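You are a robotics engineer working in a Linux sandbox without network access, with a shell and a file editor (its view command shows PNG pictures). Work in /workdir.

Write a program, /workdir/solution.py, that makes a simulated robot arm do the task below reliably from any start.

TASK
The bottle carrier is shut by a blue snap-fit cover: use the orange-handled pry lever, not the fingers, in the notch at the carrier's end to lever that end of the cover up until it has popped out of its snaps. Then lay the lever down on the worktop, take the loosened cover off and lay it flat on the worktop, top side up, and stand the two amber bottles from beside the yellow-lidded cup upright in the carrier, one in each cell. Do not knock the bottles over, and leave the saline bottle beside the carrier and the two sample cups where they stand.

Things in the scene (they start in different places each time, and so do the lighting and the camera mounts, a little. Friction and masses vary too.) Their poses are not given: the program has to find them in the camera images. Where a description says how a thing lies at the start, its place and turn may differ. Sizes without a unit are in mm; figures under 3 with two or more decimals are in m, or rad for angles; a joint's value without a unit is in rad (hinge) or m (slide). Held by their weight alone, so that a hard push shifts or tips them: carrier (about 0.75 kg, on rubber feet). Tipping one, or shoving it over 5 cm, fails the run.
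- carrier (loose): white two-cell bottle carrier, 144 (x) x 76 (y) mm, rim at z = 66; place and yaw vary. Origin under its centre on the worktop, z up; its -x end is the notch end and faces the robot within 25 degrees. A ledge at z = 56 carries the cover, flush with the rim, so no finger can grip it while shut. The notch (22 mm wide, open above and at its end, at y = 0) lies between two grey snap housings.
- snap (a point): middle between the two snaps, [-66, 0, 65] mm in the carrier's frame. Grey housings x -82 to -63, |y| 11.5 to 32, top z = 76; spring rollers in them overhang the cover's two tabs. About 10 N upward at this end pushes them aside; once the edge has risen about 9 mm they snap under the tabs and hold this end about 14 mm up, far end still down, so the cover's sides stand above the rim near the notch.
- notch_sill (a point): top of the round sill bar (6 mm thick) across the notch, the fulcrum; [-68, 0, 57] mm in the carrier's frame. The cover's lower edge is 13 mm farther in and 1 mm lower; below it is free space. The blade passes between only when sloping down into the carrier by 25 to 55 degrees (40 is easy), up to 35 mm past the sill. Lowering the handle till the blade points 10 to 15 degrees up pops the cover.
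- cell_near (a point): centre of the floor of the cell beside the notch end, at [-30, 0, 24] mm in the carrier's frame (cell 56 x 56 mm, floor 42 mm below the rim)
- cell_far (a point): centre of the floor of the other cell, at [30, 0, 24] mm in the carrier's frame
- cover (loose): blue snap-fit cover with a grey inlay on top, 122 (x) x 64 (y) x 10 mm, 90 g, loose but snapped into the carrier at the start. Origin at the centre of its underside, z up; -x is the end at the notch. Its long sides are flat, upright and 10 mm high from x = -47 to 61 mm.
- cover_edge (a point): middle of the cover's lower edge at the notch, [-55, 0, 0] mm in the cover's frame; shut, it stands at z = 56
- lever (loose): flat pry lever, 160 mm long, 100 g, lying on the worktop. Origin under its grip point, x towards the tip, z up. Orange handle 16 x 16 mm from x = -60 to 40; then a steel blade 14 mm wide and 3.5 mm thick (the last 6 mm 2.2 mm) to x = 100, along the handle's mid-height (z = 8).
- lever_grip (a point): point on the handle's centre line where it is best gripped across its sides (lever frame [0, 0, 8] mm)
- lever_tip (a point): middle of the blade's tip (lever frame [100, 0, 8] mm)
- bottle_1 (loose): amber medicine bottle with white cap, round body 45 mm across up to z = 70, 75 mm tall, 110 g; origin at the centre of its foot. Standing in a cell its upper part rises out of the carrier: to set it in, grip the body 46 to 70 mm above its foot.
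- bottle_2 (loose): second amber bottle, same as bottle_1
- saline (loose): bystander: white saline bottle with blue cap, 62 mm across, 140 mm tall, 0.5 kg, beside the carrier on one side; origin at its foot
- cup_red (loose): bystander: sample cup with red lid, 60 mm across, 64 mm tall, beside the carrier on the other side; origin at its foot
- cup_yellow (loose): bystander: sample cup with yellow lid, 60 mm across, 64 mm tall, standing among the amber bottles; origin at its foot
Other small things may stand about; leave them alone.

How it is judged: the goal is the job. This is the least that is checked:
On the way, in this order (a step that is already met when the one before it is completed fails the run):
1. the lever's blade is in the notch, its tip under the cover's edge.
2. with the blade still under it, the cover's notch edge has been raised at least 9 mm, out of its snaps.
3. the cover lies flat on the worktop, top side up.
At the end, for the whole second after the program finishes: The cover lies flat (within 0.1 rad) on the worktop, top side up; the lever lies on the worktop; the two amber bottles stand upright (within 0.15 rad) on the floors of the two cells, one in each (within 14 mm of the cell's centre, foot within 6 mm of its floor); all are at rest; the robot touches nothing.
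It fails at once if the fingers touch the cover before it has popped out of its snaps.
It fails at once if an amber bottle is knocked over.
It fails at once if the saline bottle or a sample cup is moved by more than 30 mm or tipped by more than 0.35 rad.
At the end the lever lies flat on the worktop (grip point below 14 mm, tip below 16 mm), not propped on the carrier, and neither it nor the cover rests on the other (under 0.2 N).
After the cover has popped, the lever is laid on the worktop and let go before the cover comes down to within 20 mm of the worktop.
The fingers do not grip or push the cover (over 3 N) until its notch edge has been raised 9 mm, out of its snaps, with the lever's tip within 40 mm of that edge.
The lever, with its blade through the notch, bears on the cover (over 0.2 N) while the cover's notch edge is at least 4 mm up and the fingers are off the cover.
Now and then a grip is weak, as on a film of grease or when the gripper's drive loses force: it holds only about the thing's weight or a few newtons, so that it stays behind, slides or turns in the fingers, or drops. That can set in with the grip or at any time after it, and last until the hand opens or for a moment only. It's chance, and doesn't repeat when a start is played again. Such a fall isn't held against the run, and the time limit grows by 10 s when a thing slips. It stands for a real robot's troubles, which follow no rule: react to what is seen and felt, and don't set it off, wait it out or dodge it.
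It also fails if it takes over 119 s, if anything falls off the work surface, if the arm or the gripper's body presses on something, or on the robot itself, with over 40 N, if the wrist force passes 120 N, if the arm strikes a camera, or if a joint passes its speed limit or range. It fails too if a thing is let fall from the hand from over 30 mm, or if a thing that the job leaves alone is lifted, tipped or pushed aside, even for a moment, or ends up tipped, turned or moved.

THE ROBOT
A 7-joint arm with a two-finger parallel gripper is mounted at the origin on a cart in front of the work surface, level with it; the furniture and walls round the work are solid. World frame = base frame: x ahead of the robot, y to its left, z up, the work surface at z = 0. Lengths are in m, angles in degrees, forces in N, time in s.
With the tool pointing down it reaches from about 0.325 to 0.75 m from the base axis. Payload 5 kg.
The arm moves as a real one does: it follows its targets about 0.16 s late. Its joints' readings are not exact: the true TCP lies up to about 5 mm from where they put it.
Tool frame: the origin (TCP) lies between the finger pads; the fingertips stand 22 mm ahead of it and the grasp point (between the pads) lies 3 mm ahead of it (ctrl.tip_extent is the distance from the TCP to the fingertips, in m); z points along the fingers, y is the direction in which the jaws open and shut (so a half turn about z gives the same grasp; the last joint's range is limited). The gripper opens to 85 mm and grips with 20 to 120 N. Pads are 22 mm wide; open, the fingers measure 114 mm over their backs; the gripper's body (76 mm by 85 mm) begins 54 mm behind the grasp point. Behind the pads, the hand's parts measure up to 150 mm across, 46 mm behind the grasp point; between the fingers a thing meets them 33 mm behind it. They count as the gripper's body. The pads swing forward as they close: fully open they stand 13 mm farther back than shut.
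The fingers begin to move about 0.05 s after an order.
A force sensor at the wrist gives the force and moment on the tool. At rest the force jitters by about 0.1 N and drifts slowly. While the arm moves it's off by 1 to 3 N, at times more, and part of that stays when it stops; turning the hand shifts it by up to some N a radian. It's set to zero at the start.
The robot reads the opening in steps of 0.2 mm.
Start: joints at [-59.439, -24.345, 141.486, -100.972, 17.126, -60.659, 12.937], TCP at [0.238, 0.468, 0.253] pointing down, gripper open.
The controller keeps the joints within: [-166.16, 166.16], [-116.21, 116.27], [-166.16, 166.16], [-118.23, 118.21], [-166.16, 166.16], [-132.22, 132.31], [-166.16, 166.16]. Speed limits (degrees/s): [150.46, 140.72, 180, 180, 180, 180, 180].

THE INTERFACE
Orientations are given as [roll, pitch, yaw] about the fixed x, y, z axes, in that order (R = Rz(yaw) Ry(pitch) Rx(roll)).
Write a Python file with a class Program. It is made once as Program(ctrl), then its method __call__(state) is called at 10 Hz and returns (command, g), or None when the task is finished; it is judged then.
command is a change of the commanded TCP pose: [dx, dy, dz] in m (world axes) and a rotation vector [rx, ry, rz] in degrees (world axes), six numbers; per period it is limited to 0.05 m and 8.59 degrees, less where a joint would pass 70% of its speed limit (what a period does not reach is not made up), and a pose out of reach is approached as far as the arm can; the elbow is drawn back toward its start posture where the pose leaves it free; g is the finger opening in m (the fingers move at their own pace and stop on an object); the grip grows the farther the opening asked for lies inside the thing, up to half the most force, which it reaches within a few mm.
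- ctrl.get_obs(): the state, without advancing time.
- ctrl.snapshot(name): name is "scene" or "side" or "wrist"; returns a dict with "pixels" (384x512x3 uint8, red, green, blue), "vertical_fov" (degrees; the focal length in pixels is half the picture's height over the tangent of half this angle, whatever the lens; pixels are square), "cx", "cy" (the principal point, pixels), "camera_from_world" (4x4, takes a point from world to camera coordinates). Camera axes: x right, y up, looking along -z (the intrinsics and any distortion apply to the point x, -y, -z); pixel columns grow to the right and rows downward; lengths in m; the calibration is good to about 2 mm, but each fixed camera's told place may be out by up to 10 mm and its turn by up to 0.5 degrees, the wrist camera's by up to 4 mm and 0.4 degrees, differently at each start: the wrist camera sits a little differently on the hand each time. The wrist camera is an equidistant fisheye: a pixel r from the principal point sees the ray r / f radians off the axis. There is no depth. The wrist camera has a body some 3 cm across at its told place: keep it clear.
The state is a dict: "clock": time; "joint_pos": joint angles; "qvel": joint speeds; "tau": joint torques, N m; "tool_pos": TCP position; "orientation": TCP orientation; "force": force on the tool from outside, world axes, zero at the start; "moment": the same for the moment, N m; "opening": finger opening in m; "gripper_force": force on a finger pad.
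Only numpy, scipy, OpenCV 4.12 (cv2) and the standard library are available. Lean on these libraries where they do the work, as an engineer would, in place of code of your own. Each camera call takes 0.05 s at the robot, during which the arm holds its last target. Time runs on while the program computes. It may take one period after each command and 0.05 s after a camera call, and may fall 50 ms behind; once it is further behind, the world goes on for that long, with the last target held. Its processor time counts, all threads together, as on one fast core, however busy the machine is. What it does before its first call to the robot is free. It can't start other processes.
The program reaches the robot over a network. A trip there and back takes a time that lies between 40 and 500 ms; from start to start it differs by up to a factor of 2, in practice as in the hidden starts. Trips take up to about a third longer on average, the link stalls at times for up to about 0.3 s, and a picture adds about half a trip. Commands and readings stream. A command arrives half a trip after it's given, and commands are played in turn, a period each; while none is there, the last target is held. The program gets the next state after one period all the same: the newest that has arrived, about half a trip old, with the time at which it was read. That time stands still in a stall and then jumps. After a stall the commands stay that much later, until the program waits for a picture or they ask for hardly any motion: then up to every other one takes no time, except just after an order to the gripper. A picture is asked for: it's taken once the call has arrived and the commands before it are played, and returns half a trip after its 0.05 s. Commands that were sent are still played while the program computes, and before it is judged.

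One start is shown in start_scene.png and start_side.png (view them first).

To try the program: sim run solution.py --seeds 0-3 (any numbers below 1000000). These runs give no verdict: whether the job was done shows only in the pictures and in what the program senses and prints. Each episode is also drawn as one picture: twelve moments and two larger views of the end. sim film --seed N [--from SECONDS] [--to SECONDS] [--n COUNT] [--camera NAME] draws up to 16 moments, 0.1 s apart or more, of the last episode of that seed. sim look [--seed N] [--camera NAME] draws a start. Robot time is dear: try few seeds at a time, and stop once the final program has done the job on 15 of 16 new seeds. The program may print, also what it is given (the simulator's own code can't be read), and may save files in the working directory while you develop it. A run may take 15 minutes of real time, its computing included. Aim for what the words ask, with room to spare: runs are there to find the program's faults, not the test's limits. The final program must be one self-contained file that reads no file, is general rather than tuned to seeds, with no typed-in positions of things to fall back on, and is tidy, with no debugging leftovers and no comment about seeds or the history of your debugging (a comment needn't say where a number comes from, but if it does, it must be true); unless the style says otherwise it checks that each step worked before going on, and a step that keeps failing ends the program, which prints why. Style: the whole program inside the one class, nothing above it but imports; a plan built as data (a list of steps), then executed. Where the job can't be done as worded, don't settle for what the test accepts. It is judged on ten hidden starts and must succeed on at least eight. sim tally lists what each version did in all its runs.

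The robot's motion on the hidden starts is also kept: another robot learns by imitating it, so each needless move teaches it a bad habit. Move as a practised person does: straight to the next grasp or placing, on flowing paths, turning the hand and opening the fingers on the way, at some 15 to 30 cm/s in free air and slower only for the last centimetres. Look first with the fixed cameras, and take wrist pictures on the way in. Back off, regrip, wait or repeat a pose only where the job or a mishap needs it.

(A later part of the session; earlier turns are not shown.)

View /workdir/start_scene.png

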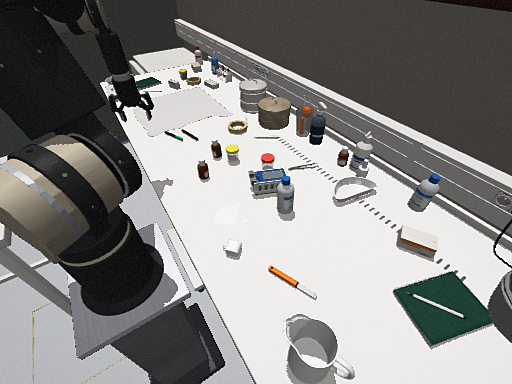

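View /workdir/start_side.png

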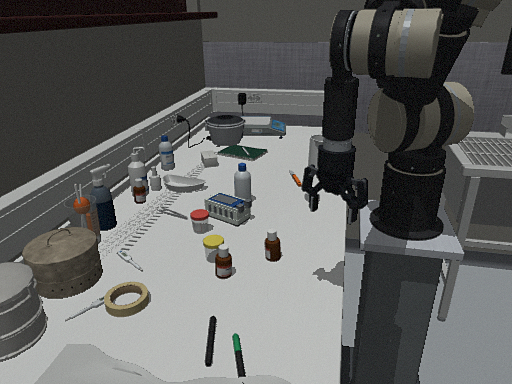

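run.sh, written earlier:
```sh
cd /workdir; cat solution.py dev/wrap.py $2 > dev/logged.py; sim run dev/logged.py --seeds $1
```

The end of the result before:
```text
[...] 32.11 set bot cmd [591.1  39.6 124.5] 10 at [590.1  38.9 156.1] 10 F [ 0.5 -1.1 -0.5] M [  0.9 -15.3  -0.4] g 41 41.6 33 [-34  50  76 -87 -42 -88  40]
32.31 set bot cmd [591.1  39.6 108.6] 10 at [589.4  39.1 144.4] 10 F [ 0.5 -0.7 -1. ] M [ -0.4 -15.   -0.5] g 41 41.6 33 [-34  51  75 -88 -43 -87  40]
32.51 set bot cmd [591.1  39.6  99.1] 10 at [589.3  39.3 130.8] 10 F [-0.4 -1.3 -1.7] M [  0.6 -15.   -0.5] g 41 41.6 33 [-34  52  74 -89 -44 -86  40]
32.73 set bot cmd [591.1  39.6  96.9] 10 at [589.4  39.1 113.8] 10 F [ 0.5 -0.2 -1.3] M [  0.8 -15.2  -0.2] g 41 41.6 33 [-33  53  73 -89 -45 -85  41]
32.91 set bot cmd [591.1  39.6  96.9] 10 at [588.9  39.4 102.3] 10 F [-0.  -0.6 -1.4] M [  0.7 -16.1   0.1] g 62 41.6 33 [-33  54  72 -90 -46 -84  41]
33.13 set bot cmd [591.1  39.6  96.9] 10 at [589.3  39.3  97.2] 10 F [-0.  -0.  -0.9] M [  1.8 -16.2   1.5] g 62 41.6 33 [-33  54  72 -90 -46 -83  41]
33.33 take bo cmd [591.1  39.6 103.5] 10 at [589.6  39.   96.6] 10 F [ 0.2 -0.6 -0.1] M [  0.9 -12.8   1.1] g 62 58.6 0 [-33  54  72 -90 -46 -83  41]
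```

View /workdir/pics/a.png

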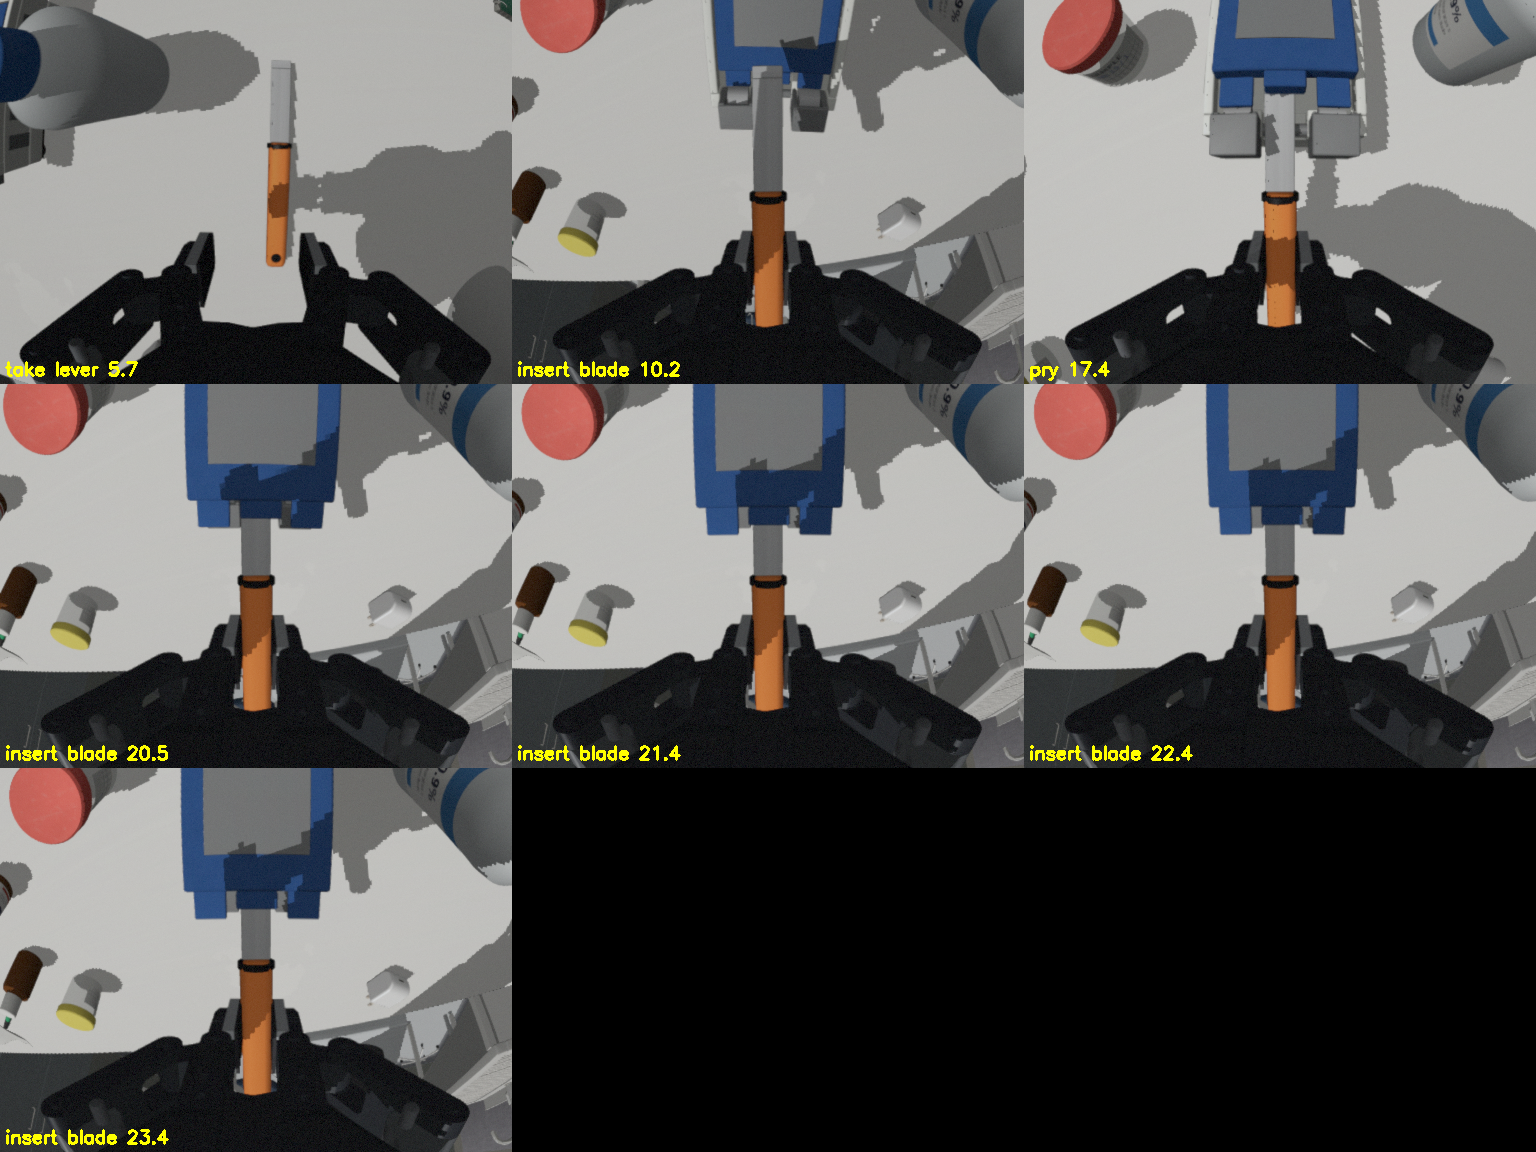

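```bash
cd /workdir; python3 - <<'E'
import pickle,numpy as np
np.set_printoptions(precision=1,suppress=True,linewidth=200)
for t in('1f0e5','da940','1e1b9'):
    L,P=pickle.load(open(f'data/r_{t}.pkl','rb'))
    for i in range(1,len(L)):
        if L[i][5] and not L[i-1][5]: print(t,L[i][5],L[i][2],[(round(l[0]['opening']*1e3,1),round(l[0]['gripper_force'])) for l in L[i-2:i+14:2]],(L[i-1][0]['tool_pos']-L[i-1][1][:3])*1e3)
    for q in P[3:]:
        i=np.searchsorted([l[0]['clock'] for l in L],q['st']['clock']-.01)
        print('   ',q['step'],(q['st']['tool_pos']-q['hand'][:3])*1e3,[((l[0]['tool_pos']-q['hand'][:3])*1e3,round(np.abs(l[0]['qvel']).max(),1)) for l in L[i:i+4]]) if t=='1e1b9' else 0
E
```

```text
1f0e5 lever 0.008 [(36.0, 0), (14.6, 56), (14.6, 58), (14.6, 58), (14.3, 58), (14.3, 58), (14.3, 58), (14.3, 58)] [0.  0.  0.8]
1f0e5 cover 0.056 [(78.0, 0), (62.9, 28), (62.0, 66), (62.0, 66), (62.0, 65), (62.0, 65), (62.0, 65), (62.0, 65)] [-0.7  1.7  0.5]
1f0e5 bottle 1 0.037 [(63.7, 0), (41.6, 61), (41.6, 61), (41.6, 62), (41.6, 61), (41.6, 61), (41.6, 61), (41.6, 61)] [-1.2  1.  -1. ]
1f0e5 bottle 2 0.037 [(60.3, 0), (41.6, 56), (41.3, 58), (41.1, 61), (41.1, 61), (41.1, 61), (41.1, 61), (41.1, 61)] [-0.6  0.6  0.4]
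da940 lever 0.008 [(35.5, 0), (14.3, 59), (14.3, 59), (14.3, 59), (14.3, 59), (14.3, 59), (14.3, 59), (14.3, 59)] [-0.6  1.7  1.4]
da940 cover 0.06 [(78.0, 0), (62.0, 64), (62.0, 63), (61.7, 65), (61.7, 65), (61.7, 65), (61.7, 65), (61.7, 65)] [-0.7 -0.2  0.9]
da940 bottle 1 0.040999999999999995 [(64.6, 0), (42.0, 47), (42.0, 48), (42.0, 47), (42.0, 47), (42.0, 47), (42.0, 47), (42.0, 47)] [0.3 0.5 0.5]
da940 bottle 2 0.040999999999999995 [(66.1, 0), (41.8, 38), (41.8, 38), (41.8, 38), (41.8, 38), (41.8, 38), (41.8, 38), (41.8, 38)] [0.2 0.4 0.2]
1e1b9 lever 0.008 [(34.5, 0), (14.3, 59), (14.3, 60), (14.3, 59), (14.3, 59), (14.3, 59), (14.3, 59), (14.3, 59)] [ 0.3 -0.4  0.3]
1e1b9 cover 0.06 [(78.0, 0), (62.0, 64), (63.2, 28), (63.2, 23), (62.0, 65), (62.0, 65), (62.0, 65), (62.0, 65)] [-1.4  0.9 -0.1]
1e1b9 bottle 1 0.040999999999999995 [(66.1, 0), (41.8, 34), (41.8, 34), (41.6, 33), (41.6, 33), (41.6, 33), (41.6, 33), (41.6, 33)] [-1.4 -0.3  0.1]
1e1b9 bottle 2 0.040999999999999995 [(65.4, 0), (42.0, 49), (42.0, 50), (42.0, 49), (42.0, 49), (42.0, 49), (42.0, 49), (42.0, 49)] [-1.4 -0.4 -0.1]
    take lever [-1.4  3.2 -1.3] [(array([0.3, 0.5, 1.7]), np.float64(3.4)), (array([ 0.9, -0.9,  3.2]), np.float64(0.6)), (array([ 0.8, -1.3,  2.3]), np.float64(2.2)), (array([ 1.1, -2. , -0.7]), np.float64(6.5))]
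    insert blade [-1.  -0.2 -1.6] [(array([-0.1, -0.6,  0.2]), np.float64(3.3)), (array([ 0.7, -1.4,  2.1]), np.float64(1.2)), (array([ 1. , -1.4,  2.8]), np.float64(1.7)), (array([-0.7, -0.8,  2.5]), np.float64(5.9))]
    pry [2.  0.3 0.7] [(array([ 2.1, -0.1,  0.9]), np.float64(0.5)), (array([2.1, 0. , 0.9]), np.float64(0.6)), (array([2. , 0.2, 0.8]), np.float64(0.5)), (array([1.9, 0.3, 0.6]), np.float64(0.2))]
    take cover [-4.  -0.4 -1.6] [(array([-2.1, -1.9,  0.7]), np.float64(4.1)), (array([-1.7, -1.4,  1.5]), np.float64(1.4)), (array([-1.7,  0.2,  0.6]), np.float64(7.5)), (array([-3.4,  1.6, -3.4]), np.float64(20.7))]
    take bottle 1 [ 2.  -1.1  1.7] [(array([-0.8, -0.5, -0.7]), np.float64(2.5)), (array([-2.3, -0.2, -2.2]), np.float64(0.6)), (array([-2.5, -0. , -2.3]), np.float64(0.4)), (array([-3. ,  0.7, -3.1]), np.float64(4.5))]
    set bottle 1 [-2.3  0.5  0.2] [(array([-1.9,  0.3,  0.2]), np.float64(1.2)), (array([-1.7,  0.3,  0.3]), np.float64(0.4)), (array([-1.6,  0.1,  0.2]), np.float64(0.6)), (array([-1.3, -0.6, -0.8]), np.float64(2.6))]
    take bottle 2 [-2.1 -1.3  0. ] [(array([-1.2, -1.7, -0.2]), np.float64(1.4)), (array([-0.7, -1.8, -0.2]), np.float64(0.4)), (array([-0.5, -1.8, -0.1]), np.float64(0.2)), (array([-0.5, -1.8, -0.2]), np.float64(0.4))]
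    take bottle 2 [-1.5 -0.4 -0.5] [(array([-1.5, -0.3, -0.5]), np.float64(0.1)), (array([-1.5, -0.3, -0.5]), np.float64(0.1)), (array([-1.3, -0.2, -0.5]), np.float64(2.5)), (array([-0.7,  0.8, -2.7]), np.float64(6.5))]
    set bottle 2 [-3.1  2.2 -1.2] [(array([-2.4,  1.6, -0.9]), np.float64(1.7)), (array([-1.5,  0.8,  0.3]), np.float64(1.5)), (array([-1.2,  0.3,  0.6]), np.float64(1.2)), (array([-0.9, -0.7, -1.1]), np.float64(3.5))]
    withdraw [-1.6 -0.7 -1.7] []
```

```bash
cd /workdir && cat -n solution.py
```

```bash
cd /workdir && cat dev/wrap.py dev/run.sh dev/ld.py dev/show.py dev/edlib.py dev/off.py; cat dev/swing4.py; ls data pics dev; sim tally
```

```text
     1	import cv2
     2	import numpy as np
     3	from scipy.ndimage import convolve1d, maximum_filter1d
     4	from scipy.optimize import least_squares
     5	from scipy.spatial import ConvexHull
     6	from scipy.spatial.transform import Rotation
     7	
     8	
     9	class Program:
    10	    """Pry the carrier's cover open, take it off and stand two amber bottles in the carrier.
    11	
    12	    A pose is [x, y, z, roll, pitch, yaw] in m and rad; frame() makes its 4x4 matrix. The hand's
    13	    frame is the tool frame turned over: z runs up the hand and x points to the camera's side, so a
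    14	    hand that points straight down has no roll or pitch, and pitch leans it toward its camera.
    15	    """
    16	
    17	    class Mishap(Exception):
    18	        """A step did not work; `redo` names the step to go back to (default: the same one)."""
    19	
    20	        def __init__(self, why, redo=None):
    21	            super().__init__(why)
    22	            self.redo = redo
    23	
    24	    TRIES = 4
    25	    PERIOD = 0.1
    26	    FAST, BRISK, SLOW = 0.28, 0.15, 0.05
    27	    TURN = np.radians(75)
    28	    FLIP = np.diag([1.0, -1, -1, 1])
    29	
    30	    # The arm: link offsets and joint directions (fitted to its readings), ranges and speed limits.
    31	    LINKS = np.array([[0, .1105, .3626], [0, 0, .4212], [0, -.0957, 0], [0, 0, .3402],
    32	                      [0, -.0692, 0], [0, 0, .3509], [0, 0, 0]])
    33	    SIGNS = np.array([1, 1, 1, -1, 1, -1, 1])
    34	    RANGE = np.radians([166.16, 116.21, 166.16, 118.21, 166.16, 132.22, 166.16])
    35	    RATES = np.radians([150.46, 140.72, 180, 180, 180, 180, 180])
    36	    PULL = np.array([0, .03, .03, .03, .03, .03, 0])    # share of the way to the start posture per solver step
    37	    WRIST = 0.3509
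    38	    NEAR, FAR = 0.38, 0.735     # easy range of the wrist's distance from the base axis
    39	    # In its start posture the arm leans its shoulder back and cannot reach low near the base or far
    40	    # to the right. A first swing through this point, where the upper arm stands upright, tips the
    41	    # shoulder forward, and from there it reaches all of the worktop.
    42	    APEX = np.array([.42, .11, .41])
    43	
    44	    # Things as upright cylinders along their own x axis: (x, radius, height).
    45	    SHAPES = {
    46	        "carrier": [(-.05, .045, .078), (0, .045, .07), (.042, .048, .07)],
    47	        "cover": [(-.033, .042, .01), (.033, .042, .01)],
    48	        "lever": [(x, .016, .016) for x in (-.05, -.015, .02, .055, .09)],
    49	        "bottle": [(0, .023, .078)],
    50	        "saline": [(0, .033, .142)],
    51	        "cup": [(0, .031, .065)],
    52	    }
    53	    WIDTH = {"lever": .016, "cover": .064, "bottle": .045}
    54	    SQUEEZE = {"lever": .008, "cover": .004, "bottle": .004}
    55	    SILL = np.array([-.068, 0, .054])       # axis of the sill bar in the carrier's frame
    56	    HINGE = np.array([.061, 0, 0])          # far lower edge of the cover in its own frame
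    57	    LEDGE = .056
    58	    CELLS = [(.03, 0, .024), (-.03, 0, .024)]
    59	    LEVER_GRIP = .01
    60	    SLOPE_IN, SLOPE_OUT = np.radians([42, -12])
    61	    DEPTH_IN, DEPTH_OUT = .027, .030
    62	
    63	    def __init__(self, ctrl):
    64	        self.ctrl = ctrl
    65	        self.plan = [
    66	            ("survey", self.survey, ()),
    67	            ("take lever", self.take_lever, ()),
    68	            ("insert blade", self.insert_blade, ()),
    69	            ("pry", self.pry, ()),
    70	            ("lay lever", self.lay_lever, ()),
    71	            ("take cover", self.take_cover, ()),
    72	            ("lay cover", self.lay_cover, ()),
    73	            ("take bottle 1", self.take_bottle, (1,)),
    74	            ("set bottle 1", self.set_bottle, (1,)),
    75	            ("take bottle 2", self.take_bottle, (2,)),
    76	            ("set bottle 2", self.set_bottle, (2,)),
    77	            ("withdraw", self.withdraw, ()),
    78	        ]
    79	        self.at = {}                # poses of the things
    80	        self.held = None            # name of the thing in the hand
    81	        self.in_hand = None         # its frame in the hand's frame
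    82	        self.leave = []             # legs that take the hand clear; they open the next move
    83	        self.gap = .085
    84	        self.mount = np.eye(4)      # true wrist camera frame from the told one
    85	        self.table = 0.0            # the worktop's height as the arm's readings put it
    86	        self.state = self.hand = self.joints = self.home = self.camera = self.room = None
    87	        self.runner = self.execute()
    88	
    89	    def __call__(self, state):
    90	        self.state = state
    91	        return next(self.runner, None)
    92	
    93	    def execute(self):
    94	        self.hand = self.felt_pose()
    95	        self.joints = self.home = np.radians(self.state["joint_pos"])
    96	        names = [name for name, _, _ in self.plan]
    97	        failures = dict.fromkeys(names, 0)
    98	        index = 0
    99	        while index < len(self.plan):
   100	            name, action, args = self.plan[index]
   101	            try:
   102	                yield from action(*args)
   103	                index += 1
   104	            except self.Mishap as mishap:
   105	                failures[name] += 1
   106	                print(f"{self.state['clock']:.1f} s, {name}: {mishap}")
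   107	                if failures[name] >= self.TRIES:
   108	                    print(f"Giving up: '{name}' failed {self.TRIES} times.")
   109	                    return
   110	                index = names.index(mishap.redo or name)
   111	        print("Done.")
   112	
   113	    # ------------------------------------------------------------------ steps
   114	
   115	    def survey(self):
   116	        """Find everything with the fixed cameras and calibrate the wrist camera on the fingers."""
   117	        views = [self.look("scene"), self.look("side")]
   118	        self.calibrate(self.look("wrist"))
   119	        self.find_things(views)
   120	        self.map_room(views[0])
   121	        yield from ()
   122	
   123	    def take_lever(self):
   124	        grasp = self.lever_grasp()
   125	        yield from self.move(self.swing(self.offset(grasp, z=.075)), gap=.045)
   126	        view = yield from self.look_down()
   127	        rough = self.find_lever(view, self.at["lever"][:2], .12)
   128	        if rough is None:
   129	            raise self.Mishap("the lever is not under the hand")
   130	        rough[2] = self.table
   131	        pose, match = self.fit_lever(view, rough)
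   132	        if match < .6:
   133	            raise self.Mishap("the lever's outline does not fit")
   134	        self.at["lever"], self.table = pose, pose[2]
   135	        grasp = self.grasp_on("lever", grasp[4], near=grasp[5])
   136	        yield from self.move([(self.offset(grasp, z=.03), self.BRISK), (grasp, .07)], gap=.036, guard=12)
   137	        yield from self.grip("lever")
   138	        self.leave = [(self.raised(.04), self.BRISK)]
   139	
   140	    def insert_blade(self):
   141	        """Hold the tip over the cover, see both in one picture, and slide the blade in."""
   142	        yield from self.move(self.route(self.blade_at(self.SLOPE_IN - .1, .018, .056)))
   143	        view = yield from self.look_down()
   144	        self.see_lever_in_hand(view)
   145	        rough = self.find_cover(view, self.at["carrier"], self.table + self.LEDGE, .03, .14)
   146	        pose, match = self.fit_cover(view, rough, tilt=.005, blade=True)
   147	        if match < .6:
   148	            raise self.Mishap("the cover's outline does not fit")
   149	        self.at["carrier"] = self.offset(pose, z=-self.LEDGE) * [1, 1, 1, 0, 0, 1]
   150	        legs = [(self.blade_at(self.SLOPE_IN, depth, lift), speed) for depth, lift, speed in
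   151	                [(-.006, .026, .1), (-.005, .0016, self.SLOW), (self.DEPTH_IN, .0014, .04)]]
   152	        yield from self.move(legs, guard=6, effort=.2)
   153	
   154	    def pry(self):
   155	        yield from self.move([(pose, .06) for pose in self.pry_arc()], guard=30, effort=.2)
   156	        view = yield from self.look_down()
   157	        self.see_lever_in_hand(view)
   158	        rise = self.cover_rise(view)
   159	        if rise < .011:
   160	            raise self.Mishap("the cover has not popped", "insert blade")
   161	        out = self.blade_at(np.radians(-5), -.012, .002)
   162	        self.leave = [(out, .08), (self.raised(.015, out), self.BRISK)]
   163	
   164	    def lay_lever(self):
   165	        yield from self.lay("lever", self.at["carrier"])
   166	
   167	    def take_cover(self):
   168	        carrier = self.at["carrier"]
   169	        self.at["cover"] = self.ajar(carrier, .014)
   170	        grasp = self.grasp_on("cover", self.at["cover"][4])
   171	        yield from self.move(self.route(self.raised(.06, self.offset(grasp, x=.02))), gap=.085)
   172	        view = yield from self.look_down()
   173	        pose, match = self.fit_cover(view, self.at["cover"], tilt=.03)
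   174	        if match < .6:
   175	            raise self.Mishap("the cover's outline does not fit")
   176	        self.at["cover"] = pose
   177	        hinge = self.offset(pose, *self.HINGE) * [1, 1, 1, 0, 0, 1]
   178	        self.at["carrier"] = self.offset(hinge, x=-self.HINGE[0], z=-self.LEDGE)
   179	        self.table = self.at["carrier"][2]
   180	        grasp = self.grasp_on("cover", grasp[4])
   181	        yield from self.move([(self.raised(.022, grasp), self.BRISK), (grasp, .06)], gap=.078, guard=12)
   182	        yield from self.grip("cover")
   183	        self.leave = [(self.raised(.015), .07), (self.raised(.04), self.BRISK)]
   184	
   185	    def lay_cover(self):
   186	        yield from self.lay("cover", self.at["bottle 1"])
   187	
   188	    def take_bottle(self, number):
   189	        name = f"bottle {number}"
   190	        grasp = self.bottle_grasp(number)
   191	        yield from self.move(self.route(self.raised(.065, grasp)), gap=.075)
   192	        view = yield from self.look_down()
   193	        rough = self.find_bottle([view], self.at[name][:2], .04)
   194	        pose, match = self.fit_bottle(view, rough, [.01, .01, .002, 0, 0, 0])
   195	        if match < .5:
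   196	            raise self.Mishap("the bottle's outline does not fit")
   197	        self.at[name] = pose
   198	        grasp = self.grasp_on(name, grasp[4], near=grasp[5])
   199	        yield from self.move([(self.raised(.04, grasp), self.BRISK), (grasp, .1)], gap=.066, guard=10)
   200	        yield from self.grip(name)
   201	        self.leave = [(self.raised(.03), self.BRISK)]
   202	
   203	    def set_bottle(self, number):
   204	        name = f"bottle {number}"
   205	        cell = self.offset(self.at["carrier"], *self.CELLS[number - 1])
   206	        yield from self.move(self.route(self.hand_for(self.raised(.066, cell))))
   207	        view = yield from self.look_down()
   208	        self.fit_bottle(view, self.pose(view["hand"] @ self.in_hand), [.003, .003, .003, 0, .02, 0])
   209	        goal = self.hand_for(self.raised(.003, cell))
   210	        yield from self.move([(self.raised(.03, goal), .07), (self.raised(.01, goal), .1), (goal, self.SLOW)],
   211	                             guard=8)
   212	        yield from self.release(.062)
   213	        self.leave = [(self.raised(.05), self.BRISK)]
   214	
   215	    def withdraw(self):
   216	        yield from self.move([(self.raised(.09), self.BRISK)])
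   217	        view = yield from self.look_down()
   218	
   219	    def lay(self, name, toward):
   220	        """Lay the held thing flat on a free spot that is on the way to `toward`."""
   221	        goal = self.hand_for(self.raised(.002, self.free_spot(name, toward)))
   222	        legs = self.route(self.raised(.045, goal)) + [(self.raised(.012, goal), self.BRISK), (goal, .04)]
   223	        yield from self.move(legs)
   224	        yield from self.release(self.WIDTH[name] + .016)
   225	        self.leave = [(self.raised(.035), self.BRISK)]
   226	
   227	    # ------------------------------------------------------------------ grasps and places
   228	
   229	    def tip_reach(self, gap):
   230	        """How far the fingertips stand ahead of the TCP; the pads swing forward as they close."""
   231	        return self.ctrl.tip_extent - .0572 + np.sqrt(.0575 ** 2 - (gap / 2 - .0055) ** 2)
   232	
   233	    def grasp_on(self, name, pitch, near=None):
   234	        """The hand's pose for gripping a thing; the pads' lowest corner keeps a set height on it."""
   235	        kind, pose = name.split()[0], self.at[name].copy()
   236	        x, corner, contact = {"lever": (self.LEVER_GRIP, .002, .007), "cover": (-.024, .0028, .004),
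   237	                              "bottle": (0, .047, .012)}[kind]
   238	        if kind == "bottle":
   239	            pose[5] = near
   240	        tilt = pitch - pose[4]
   241	        height = corner + .011 * abs(np.sin(tilt)) + contact * np.cos(tilt)
   242	        centre = self.offset(pose, x=x, z=height)
   243	        centre[3:] = 0, pitch, self.unwrap(pose[5], pose[5] if near is None else near)
   244	        return self.offset(centre, z=self.tip_reach(self.WIDTH[kind]) - contact)
   245	
   246	    def out_of_reach(self, poses):
   247	        radii = np.hypot(*self.wrist(poses).T)
   248	        return np.maximum(0, np.maximum(self.NEAR - radii, radii - self.FAR))
   249	
   250	    def lever_grasp(self):
   251	        """Lean the hand on the lever so that the wrist stays within reach all through the pry."""
   252	        lever = self.at["lever"]
   253	        wanted = np.radians(np.interp(np.hypot(*self.at["carrier"][:2]), [.46, .66], [13, -4]))
   254	        bearing = np.arctan2(lever[1], lever[0])
   255	        yaw = self.unwrap(lever[5], bearing)
   256	        yaws = [yaw] + [yaw - np.sign(yaw - bearing) * 2 * np.pi] * int(abs(yaw - bearing) > 2)
   257	        best = None
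   258	        for change in np.radians([0, -4, 4, -8, 8]):
   259	            for near in yaws:
   260	                grasp = self.grasp_on("lever", wanted + change, near)
   261	                path = [pose for pose, _ in self.swing(self.offset(grasp, z=.075))] + [grasp]
   262	                cost = (self.strain(path) + abs(change) + .02 * abs(near - bearing)
   263	                        + 100 * max(0, .015 - self.clearance([grasp], .04, "lever")[0]))
   264	                if best is None or cost < best[0]:
   265	                    best = cost, grasp
   266	            if best[0] < .15:
   267	                break
   268	        return best[1]
   269	
   270	    def bottle_grasp(self, number):
   271	        """Turn the jaws to keep clear of the neighbours; lean only as far as the reach demands."""
   272	        name = f"bottle {number}"
< truncated lines 273-658 >
...58	    def find_lever(self, view, centre, half):
   659	        """The lever's flat pose from its orange handle; the dark hole and the blade tell its ends."""
   660	        grid = self.grid(centre, half, .002)
   661	        orange = self.colour(view, "orange")
   662	        seen = self.overhead(view, orange, grid, self.table + .012) > .5
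   663	        count, labels = cv2.connectedComponents(cv2.morphologyEx(seen.astype(np.uint8), cv2.MORPH_CLOSE, np.ones((3, 3))))
   664	        best = None
   665	        for label in np.flatnonzero(np.bincount(labels.ravel())[1:] > 100) + 1:
   666	            middle, sides, angle = cv2.minAreaRect(grid[labels == label].astype(np.float32))
   667	            misfit = abs(max(sides) - .1) + abs(min(sides) - .016)
   668	            if misfit < .04 and (best is None or misfit < best[0]):
   669	                best = misfit, np.r_[middle, self.table, 0, 0, np.radians(angle + 90 * (sides[1] > sides[0]))]
   670	        if best is None:
   671	            return None
   672	        grey = view["pixels"].mean(2)
   673	
   674	        def sample(image, pose, xs, y, z):
   675	            points = self.apply(self.frame(pose), np.c_[xs, np.full(len(xs), y), np.full(len(xs), z)])
   676	            return cv2.remap(image, self.project(view, points)[None].astype(np.float32), None, cv2.INTER_LINEAR)[0]
   677	
   678	        def evidence(pose):
   679	            blade = np.linspace(.06, .1, 15)
   680	            across = np.array([sample(grey, pose, blade, y, .008) for y in np.linspace(-.016, .016, 9)])
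   681	            ridge = np.median(np.minimum(across[0], across[-1]) - across[2:-2].min(0))
   682	            red = sample(view["pixels"][..., 0].copy(), pose, np.linspace(-.044, -.022, 12), 0, .016)
   683	            other = sample(view["pixels"][..., 0].copy(), pose, np.linspace(.044, .022, 12), 0, .016)
   684	            return 3 * ridge + (other[2:].min() - red[2:].min()) / np.median(red)
   685	
   686	        pose = max((best[1], best[1] + [0, 0, 0, 0, 0, np.pi]), key=evidence)
   687	        return self.offset(pose, x=.01)
   688	
   689	    def find_bottle(self, views, centre, half, found=()):
   690	        """The upright bottle, other than those `found`, that explains the most amber in the views."""
   691	        grid = self.grid(centre, half, .003)
   692	        score = np.ones(grid.shape[:2], np.float32)
   693	        for view in views:
   694	            amber = self.colour(view, "amber").copy()
   695	            for pose in found:
   696	                taken = np.zeros(amber.shape, np.uint8)
   697	                rims = self.circle(.026, np.linspace(0, 2 * np.pi, 16), [[0], [.056]]).reshape(-1, 3) + pose[:3]
   698	                cv2.fillConvexPoly(taken, cv2.convexHull(self.project(view, rims).astype(np.int32)), 1)
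   699	                amber[taken > 0] *= .3
   700	            layers = np.mean([self.overhead(view, amber, grid, self.table + z) for z in (.004, .02, .036, .052)], 0)
   701	            score *= cv2.GaussianBlur(layers, (0, 0), 4) + .1
   702	        for pose in found:
   703	            score[np.linalg.norm(grid - pose[:2], axis=2) < .05] = 0
   704	        score[np.linalg.norm(grid, axis=2) > .8] = 0
   705	        if score.max() ** (1 / len(views)) < .25:
   706	            raise self.Mishap("an amber bottle is not to be seen")
   707	        return np.r_[grid.reshape(-1, 2)[score.argmax()], self.table, 0, 0, 0]
   708	
   709	    def map_room(self, view):
   710	        """Make self.room(points): the distance to anything on the worktop, the lever aside."""
   711	        step = .004
   712	        grid = self.grid((.5, 0), (.36, .64), step)
   713	        grey = cv2.GaussianBlur(view["pixels"].mean(2), (0, 0), .8)
   714	        edges = cv2.morphologyEx(grey, cv2.MORPH_GRADIENT, np.ones((3, 3)))
   715	        bare = self.overhead(view, ((edges < .07) & (grey > .7)).astype(np.float32), grid, 0) > .5
   716	        local = self.apply(np.linalg.inv(self.frame(self.at["lever"])), np.dstack([grid, 0 * grid[..., 0]]))
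   717	        bare |= (np.abs(local[..., 0] - .02) < .105) & (np.abs(local[..., 1]) < .035)
   718	        distance = cv2.distanceTransform(np.pad(bare[1:-1, 1:-1], 1).astype(np.uint8), cv2.DIST_L2, 5) * step
   719	
   720	        def room(points):
   721	            cells = np.clip(np.round((points - grid[0, 0]) / step).astype(int), 0, np.array(bare.shape) - 1)
   722	            return distance[cells[..., 0], cells[..., 1]]
   723	
   724	        self.room = room
   725	
   726	    # ------------------------------------------------------------------ outline fitting
   727	
   728	    def fit(self, view, start, parts, spread, reach=(8, 4, 2.5)):
   729	        """Move the frame `start` till its outlines lie on the picture's edges.
   730	
   731	        `parts` are (image, points, directions, least contrast) with the image brighter to the left
   732	        of each direction; `spread` is how far each of the six coordinates may be off (0: fixed).
   733	        Returns the frame and the share of each part's outline that has been matched.
   734	        """
   735	        spread = np.array(spread, float)
   736	        free = spread > 0
   737	        points = np.vstack([part[1] for part in parts])
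   738	        ahead = points + 1e-4 * np.vstack([part[2] for part in parts])
   739	        owner = np.repeat(np.arange(len(parts)), [len(part[1]) for part in parts])
   740	
   741	        def moved(values):
   742	            change = np.zeros(6)
   743	            change[free] = values * spread[free]
   744	            return start @ self.frame(change)
   745	
   746	        def misses(values):
   747	            return ((self.project(view, self.apply(moved(values), points)) - edges) * normals).sum(1)
   748	
   749	        values = np.zeros(free.sum())
   750	        for width in reach:
   751	            spots = self.project(view, self.apply(moved(values), points))
   752	            along = self.project(view, self.apply(moved(values), ahead)) - spots
   753	            normals = along[:, ::-1] * [-1, 1] / np.linalg.norm(along, axis=1)[:, None]
   754	            inside = np.all((spots > 4) & (spots < np.array(view["raw"].shape[1::-1]) - 5), axis=1)
   755	            edges, usable = spots.copy(), inside.copy()
   756	            for index, (image, _, _, contrast) in enumerate(parts):
   757	                mine = owner == index
   758	                edges[mine], strength = self.nearest_edges(image, spots[mine], normals[mine], width)
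   759	                usable[mine] &= strength > contrast
   760	            values = least_squares(lambda v: np.r_[misses(v)[usable], .7 * v], values, loss="soft_l1",
   761	                                   f_scale=.5, xtol=1e-3, ftol=1e-3).x
   762	        good = usable & (np.abs(misses(values)) < 1.2)
   763	        return moved(values), [good[owner == i].sum() / max(10, inside[owner == i].sum()) for i in range(len(parts))]
   764	
   765	    @staticmethod
   766	    def nearest_edges(image, spots, normals, width):
   767	        """The steepest fall of the image along each normal, within `width` pixels, and its size."""
   768	        steps = np.arange(-width - 2, width + 2.01, .5)
   769	        lines = (spots[:, None] + steps[:, None] * normals[:, None]).astype(np.float32)
   770	        values = cv2.remap(image, lines, None, cv2.INTER_LINEAR, borderMode=cv2.BORDER_REPLICATE)
   771	        fall = values[:, :-2] - values[:, 2:]
   772	        window = fall[:, 3:-3].argmax(1)[:, None] + np.arange(7)
   773	        peak = np.take_along_axis(fall, window, 1)
   774	        weights = np.maximum(peak - .2 * peak[:, 3:4], 0) + 1e-9
   775	        return spots + np.average(steps[1:-1][window], 1, weights)[:, None] * normals, peak[:, 3]
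   776	
   777	    @staticmethod
   778	    def outline(segments, spacing=2.0):
   779	        """Points and directions along segments given in mm."""
   780	        ends = np.array(segments, float)
   781	        runs = [np.linspace(a, b, 2 + int(np.linalg.norm(b - a) / spacing)) for a, b in ends]
   782	        ways = [np.tile((b - a) / np.linalg.norm(b - a), (len(run), 1)) for (a, b), run in zip(ends, runs)]
   783	        return np.vstack(runs) / 1000, np.vstack(ways)
   784	
   785	    @staticmethod
   786	    def circle(radius, angles, height):
   787	        return np.stack(np.broadcast_arrays(radius * np.cos(angles), radius * np.sin(angles), height), -1)
   788	
   789	    def calibrate(self, view):
   790	        """Correct the wrist camera's told place by the outline of the open pads."""
   791	        y = self.state["opening"] * 500
   792	        edges = [((7.6, y + 5, -6.4), (7.6, y + 1, -6.4)), ((7, y, -6.4), (-7, y, -6.4)),
   793	                 ((-12.4, y, -2.4), (-12.4, y, 15))]
   794	        edges += [(np.multiply(b, [1, -1, 1]), np.multiply(a, [1, -1, 1])) for a, b in edges]
   795	        edges = [(b, a) for a, b in edges]
   796	        hand = self.frame(self.felt_pose())
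   797	        points, ways = self.outline(edges, 1.2)
   798	        told = view["from_world"] @ hand
   799	        camera = np.linalg.inv(view["from_world"])
   800	        part = (-view["pixels"].mean(2), self.apply(told, points), ways @ told[:3, :3].T, .02)
   801	        seen, (match,) = self.fit(view, camera, [part], [.002] * 3 + [.003] * 3, (12, 5, 2.5))
   802	        if match < .6:
   803	            raise self.Mishap("the fingers' outline does not fit")
   804	        self.mount = view["from_world"] @ seen @ self.mount
   805	        self.camera = view["from_world"] @ seen @ told
   806	
   807	    def fit_cover(self, view, guess, tilt, blade=False):
   808	        """The cover's pose from the inner and outer edges of its blue frame."""
   809	        corners = [((-45, -32), (58, -32)), ((61, -29), (61, 29)), ((58, 32), (-45, 32)),
   810	                   ((-29, 22.4), (51, 22.4)), ((53.5, 20), (53.5, -20)), ((51, -22.4), (-29, -22.4)),
   811	                   ((-31.5, -20), (-31.5, 20)), ((-55, 7), (-55, -7))]
   812	        points, ways = self.outline([((*a, 10), (*b, 10)) for a, b in corners], 2.5)
   813	        shown = np.abs(points[:, 1]) > .013 if blade else np.ones(len(points), bool)
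   814	        blue = view["pixels"][..., 2] - view["pixels"][..., 0]
   815	        seen, (match,) = self.fit(view, self.frame(guess), [(blue, points[shown], ways[shown], .02)],
   816	                                  [.005, .005, .005, .005, tilt, .05], (9, 5, 2.5, 2.5))
   817	        return self.pose(seen), match
   818	
   819	    def cover_rise(self, view):
   820	        """How high the cover's notch edge stands above its seat."""
   821	        fits = [self.fit_cover(view, self.ajar(self.at["carrier"], rise), .005, True) for rise in (0, .007, .014)]
   822	        pose, match = max(fits, key=lambda fit: fit[1])
   823	        return self.offset(pose, x=-.055)[2] - self.at["carrier"][2] - self.LEDGE
   824	
   825	    def lever_parts(self, view, held):
   826	        """The handle's sides, the ferrule's back, the handle's front and, unless hidden, its back."""
   827	        orange = view["pixels"][..., 0] - view["pixels"][..., 2]
   828	        back = 20 if held else -54
   829	        parts = [[((back, -8, 12), (32, -8, 12)), ((32, 8, 12), (back, 8, 12))],
   830	                 [((36, -2.5, 17), (36, 2.5, 17))], [((40.2, -4, 9.75), (40.2, 4, 9.75))]]
   831	        if not held:
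   832	            parts.append([((-59.3, 4, 14.3), (-59.3, -4, 14.3))])
   833	        return [(orange, *self.outline(part, 3 if len(part) > 1 and not held else .8), .03) for part in parts]
   834	
   835	    def fit_lever(self, view, guess):
   836	        parts = self.lever_parts(view, False)
   837	        seen, _ = self.fit(view, self.frame(guess), [parts[0], parts[3]], [.005, .005, .001, 0, 0, .05], (9, 4))
   838	        seen, matches = self.fit(view, seen, parts, [.005, .005, .005, 0, 0, .05], (4, 2.5, 2))
   839	        return self.pose(seen), np.mean(matches)
   840	
   841	    def see_lever_in_hand(self, view):
   842	        self.fit(view, view["hand"] @ self.in_hand, self.lever_parts(view, True), [.003, .001, .003, 0, 0, 0], (3, 2))
   843	
   844	    def fit_bottle(self, view, guess, spread):
   845	        """The bottle's pose from the outline of its dark body, less what the cap hides."""
   846	        start = self.frame(guess)
   847	        eye = np.linalg.inv(view["from_world"] @ start)[:3, 3]
   848	        facing, radius, height = np.arctan2(eye[1], eye[0]), .0223, .055
   849	        wide = np.arccos(min(1, radius / np.hypot(*eye[:2])))
   850	        foot, top = np.linspace(-wide, wide, 24) + facing, np.linspace(wide, 2 * np.pi - wide, 30) + facing
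   851	        levels = np.linspace(.005, .05, 6)
   852	        points = np.vstack([self.circle(radius, foot, 0), self.circle(radius, top, height),
   853	                            self.circle(radius, foot[-1], levels), self.circle(radius, foot[0], levels)])
   854	        ways = np.vstack([self.circle(1, np.r_[foot, top] + np.pi / 2, 0), np.repeat([[0, 0, 1], [0, 0, -1]], 6, 0)])
   855	        shown = np.ones(len(points), bool)
   856	        for level in (.062, .07, .078):
   857	            crossing = points + (eye - points) * ((level - points[:, 2]) / (eye[2] - points[:, 2]))[:, None]
   858	            shown &= np.hypot(*crossing[:, :2].T) > .017
   859	        part = (-view["pixels"][..., 2], points[shown], ways[shown], .04)
   860	        seen, (match,) = self.fit(view, start, [part], spread, (12, 6, 3, 2.5))
   861	        return self.pose(seen), match
   862	
   863	    # ------------------------------------------------------------------ poses
   864	
   865	    @staticmethod
   866	    def frame(pose):
   867	        pose = np.asarray(pose, float)
   868	        matrix = np.zeros(pose.shape[:-1] + (4, 4))
   869	        matrix[..., :3, :3] = Rotation.from_euler("xyz", pose[..., 3:]).as_matrix()
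   870	        matrix[..., :3, 3], matrix[..., 3, 3] = pose[..., :3], 1
   871	        return matrix
   872	
   873	    @staticmethod
   874	    def pose(matrix):
   875	        return np.concatenate([matrix[..., :3, 3], Rotation.from_matrix(matrix[..., :3, :3]).as_euler("xyz")], -1)
   876	
   877	    @staticmethod
   878	    def apply(matrix, points):
   879	        return points @ matrix[:3, :3].T + matrix[:3, 3]
   880	
   881	    @staticmethod
   882	    def unwrap(angle, near):
   883	        return near + (angle - near + np.pi) % (2 * np.pi) - np.pi
   884	
   885	    def offset(self, pose, x=0.0, y=0.0, z=0.0):
   886	        """The pose shifted along its own axes."""
   887	        return np.r_[self.apply(self.frame(pose), np.array([x, y, z])), pose[3:]]
   888	
   889	    def raised(self, height, pose=None):
   890	        """The pose (default: the hand's) shifted straight up."""
   891	        return (self.hand if pose is None else pose) + [0, 0, height, 0, 0, 0]
```

```text


import pickle, os, time, hashlib
Base = Program
class Program(Base):
    def __init__(s, ctrl):
        super().__init__(ctrl); s.L=[]; s.P=[]; s.step=''
        def w(name,f):
            def g(*a):
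                s.step=name; print('  %.1f %s'%(s.state['clock'],name)); yield from f(*a)
            return g
        s.plan=[(n,w(n,f),a) for n,f,a in s.plan]
    def develop(s,name,shot):
        s.P.append(dict(name=name,shot=shot,st=s.state,step=s.step,at={k:v.copy() for k,v in s.at.items()},in_hand=None if s.in_hand is None else s.in_hand.copy(),held=s.held,mount=s.mount.copy(),camera=s.camera,table=s.table,hand=s.hand.copy()))
        return super().develop(name,shot)
    def fit(s,view,start,*a,**k):
        T,m=super().fit(view,start,*a,**k); d=s.pose(np.linalg.inv(start)@T)
        print('      fit',(d[:3]*1e3).round(1),np.degrees(d[3:]).round(1),np.round(m,2),'z',round(T[2,3]*1e3,1)); return T,m
    def __call__(s,st):
        try: out=super().__call__(st)
        except Exception:
            import traceback; print(traceback.format_exc()); out=None
        s.L.append((st,s.hand.copy(),s.gap,s.joints.copy(),s.step,s.held))
        if out is None:
            c=s.P[0]['shot']['camera_from_world']; tag=hashlib.md5(np.round(c,4).tobytes()).hexdigest()[:5]
            pickle.dump((s.L,s.P),open('/workdir/data/r_%s.pkl'%tag,'wb')); print('log',tag)
        return out
cd /workdir; cat solution.py dev/wrap.py $2 > dev/logged.py; sim run dev/logged.py --seeds $1
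import sys,time,pickle,numpy as np,cv2;sys.path.insert(0,'.')
from solution import Program
np.set_printoptions(precision=2,suppress=True,linewidth=200)
class Ctl: tip_extent=.022
def load(tag): return pickle.load(open(f'data/r_{tag}.pkl','rb'))
def restore(q):
    p=Program(Ctl());p.state=q['st'];p.at={k:v.copy() for k,v in q['at'].items()}
    for k in('in_hand','held','mount','camera','table','hand'): setattr(p,k,q[k])
    v=p.develop(q['name'],q['shot'])
    if q['name']=='wrist' and p.camera is not None: v['hand']=np.linalg.inv(v['from_world'])@p.camera
    return p,v
import pickle,sys,numpy as np,cv2
np.set_printoptions(precision=1,suppress=True,linewidth=220)
L,P=pickle.load(open(f'data/r_{sys.argv[1]}.pkl','rb'))
W=[p for p in P[3:]];ims=[cv2.putText(p['shot']['pixels'].copy(),p['step']+' %.1f'%p['st']['clock'],(5,375),0,.6,(255,255,0),2) for p in W]
ims+=[0*P[0]['shot']['pixels']]*(-len(ims)%3)
cv2.imwrite('pics/a.png',np.vstack([np.hstack(ims[i:i+3]) for i in range(0,len(ims),3)])[...,::-1])
if len(sys.argv)>2:
  for st,h,g,j,step,held in L[::int(sys.argv[4]) if len(sys.argv)>4 else 1]:
    if float(sys.argv[2])<=st['clock']<=float(sys.argv[3]): print('%.2f'%st['clock'],step[:7],'cmd',h[:3]*1e3,'%.0f'%np.degrees(h[4]),'at',st['tool_pos']*1e3,'%.0f'%st['orientation'][1],'F',st['force'],'M',st['moment']*100,'g %.0f %.1f %.0f'%(g*1e3,st['opening']*1e3,st['gripper_force']),st['joint_pos'].round().astype(int),np.degrees(j)[:3].round().astype(int))
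s=open('solution.py').read()
def rep(a,b):
    global s
    assert s.count(a)>=1,a
    s=s.replace(a,b)
def between(a,b,new):
    global s
    i=s.index(a);j=s.index(b,i);s=s[:i]+new+s[j:]
def save(): open('solution.py','w').write(s)
import sys,time;sys.path.insert(0,'.')
exec(open('dev/vis.py').read())
from solution import Program
class Ctl:
    tip_extent=.022
    def __init__(s,d): s.d=d
    def snapshot(s,n): return s.d[n]
    def get_obs(s): return s.d['st']
ims=[]
for k,d in enumerate(D):
    p=Program(Ctl(d));p.state=d['st'];p.hand=p.felt_pose();p.joints=p.home=np.radians(d['st']['joint_pos'])
    t=time.process_time();list(p.survey());t1=time.process_time();g=p.lever_grasp();t2=time.process_time()
    c=p.at['carrier'];loc=lambda n:(np.linalg.inv(p.frame(c))@p.frame(p.at[n]))[:2,3]*1e3
    print(k,'t',round(t1-t,2),round(t2-t1,2),'mount',p.mount[:3,3]*1e3,'car',c[:2],np.degrees([c[5],np.arctan2(c[1],c[0])]).round(),'sal',loc('saline').round(),'red',loc('cup red').round(),'lev',p.at['lever'][:2],np.degrees(g[4:]).round(),p.at['bottle 1'][:2],p.at['bottle 2'][:2])
    G=p.grid((.5,0),(.35,.55),.002);im=p.overhead(p.develop('scene',d['scene']),d['scene']['pixels'],G,0).copy();im[p.room(G)>.03]=(im[p.room(G)>.03]*[.85,1,.85]).astype('u1')
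    px=lambda q:tuple(((q[:2]-G[0,0])/.002).astype(int)[::-1].tolist())
    for o in p.obstacles(None): cv2.circle(im,px(o),int(o[2]/.002),(255,0,255),1)
    ims.append(im[::-1,::-1])
cv2.imwrite('pics/a.png',np.vstack([np.hstack(ims[i:i+3]) for i in range(0,12,3)])[...,::-1])
exec(open('dev/swing3.py').read().split('def ev(')[0])
def ev(a):
    y1,y2,y3,c1,c2=a;x=np.r_[c1,y1,c2,y2,.47,-.07,.29,y3];out=[]
    for g in goals:
        H,C=cmds(x,g);kk=0
        for k in (.03,.035,.04,.045,.05,.055,.06,.07):
            ok,m=run(H,(.01,k,4,M0))
            if not ok: break
            kk=k
            if k==.03: mx=m
        out.append((kk,round(float(mx),2),len(H)) if kk else 0)
    return a,out
if __name__=='__main__':
    A=[(*y,c1,c2) for y in[(0,-.6,-.6),(-.2,-.6,-.6),(0,-.8,-.8),(-.2,-.3,-.3),(.1,-.3,-.3),(0,0,0),(.3,-.3,-.6)] for c1,c2 in[((.25,.37,.33),(.42,.15,.48)),((.25,.33,.3),(.41,.13,.48)),((.26,.3,.3),(.38,.13,.46))]]
    for r in Pool(4).map(ev,A): print(*r)
data:
p1.pkl
r_1e1b9.pkl
r_1f0e5.pkl
r_c59d6.pkl
r_da940.pkl
s0_0_953.pkl
s0_10_1018.pkl
s0_11_1027.pkl
s0_1_954.pkl
s0_2_957.pkl
s0_3_958.pkl
s0_4_985.pkl
s0_5_988.pkl
s0_6_991.pkl
s0_7_994.pkl
s0_8_1021.pkl
s0_9_1024.pkl

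dev:
branch.py
branch2.py
ed1.py
ed2.py
ed3.py
edlib.py
fitik.py
fitik2.py
fitik3.py
fitk.py
kin.py
ld.py
logged.py
off.py
off2.py
probe0.py
probe1.py
pry.py
reach.py
reg.py
run.sh
show.py
swing.py
swing2.py
swing3.py
swing4.py
t1.py
t2.py
t3.py
t4.py
t5.py
t6.py
t7.py
t8.py
v0.py
v1.py
v2.py
vis.py
wrap.py

pics:
a.png
b.png
c.png
film_13_0.png
film_14_0.png
film_18_1.png
film_18_2.png
film_18_3.png
film_18_4.png
look_1.png
look_2.png
look_3.png
look_4.png
scene.png
side.png
top_scene.png
top_side.png
version 1, dev/probe0.py: 12 runs, on seeds 0-11; peak wrist force 0 N, highest fall 0 mm, largest shift of a thing to be left alone 0 mm
version 2, dev/probe1.py: 1 runs, on seeds 0; peak wrist force 3 N, highest fall 0 mm, largest shift of a thing to be left alone 0 mm
version 3, dev/logged.py: 1 runs, on seeds 0; peak wrist force 49 N, highest fall 1 mm, largest shift of a thing to be left alone 0 mm
version 4, dev/logged.py: 4 runs, on seeds 1-4; peak wrist force 134 N, highest fall 2 mm, largest shift of a thing to be left alone 0 mm
The program as it stands hasn't run.
```

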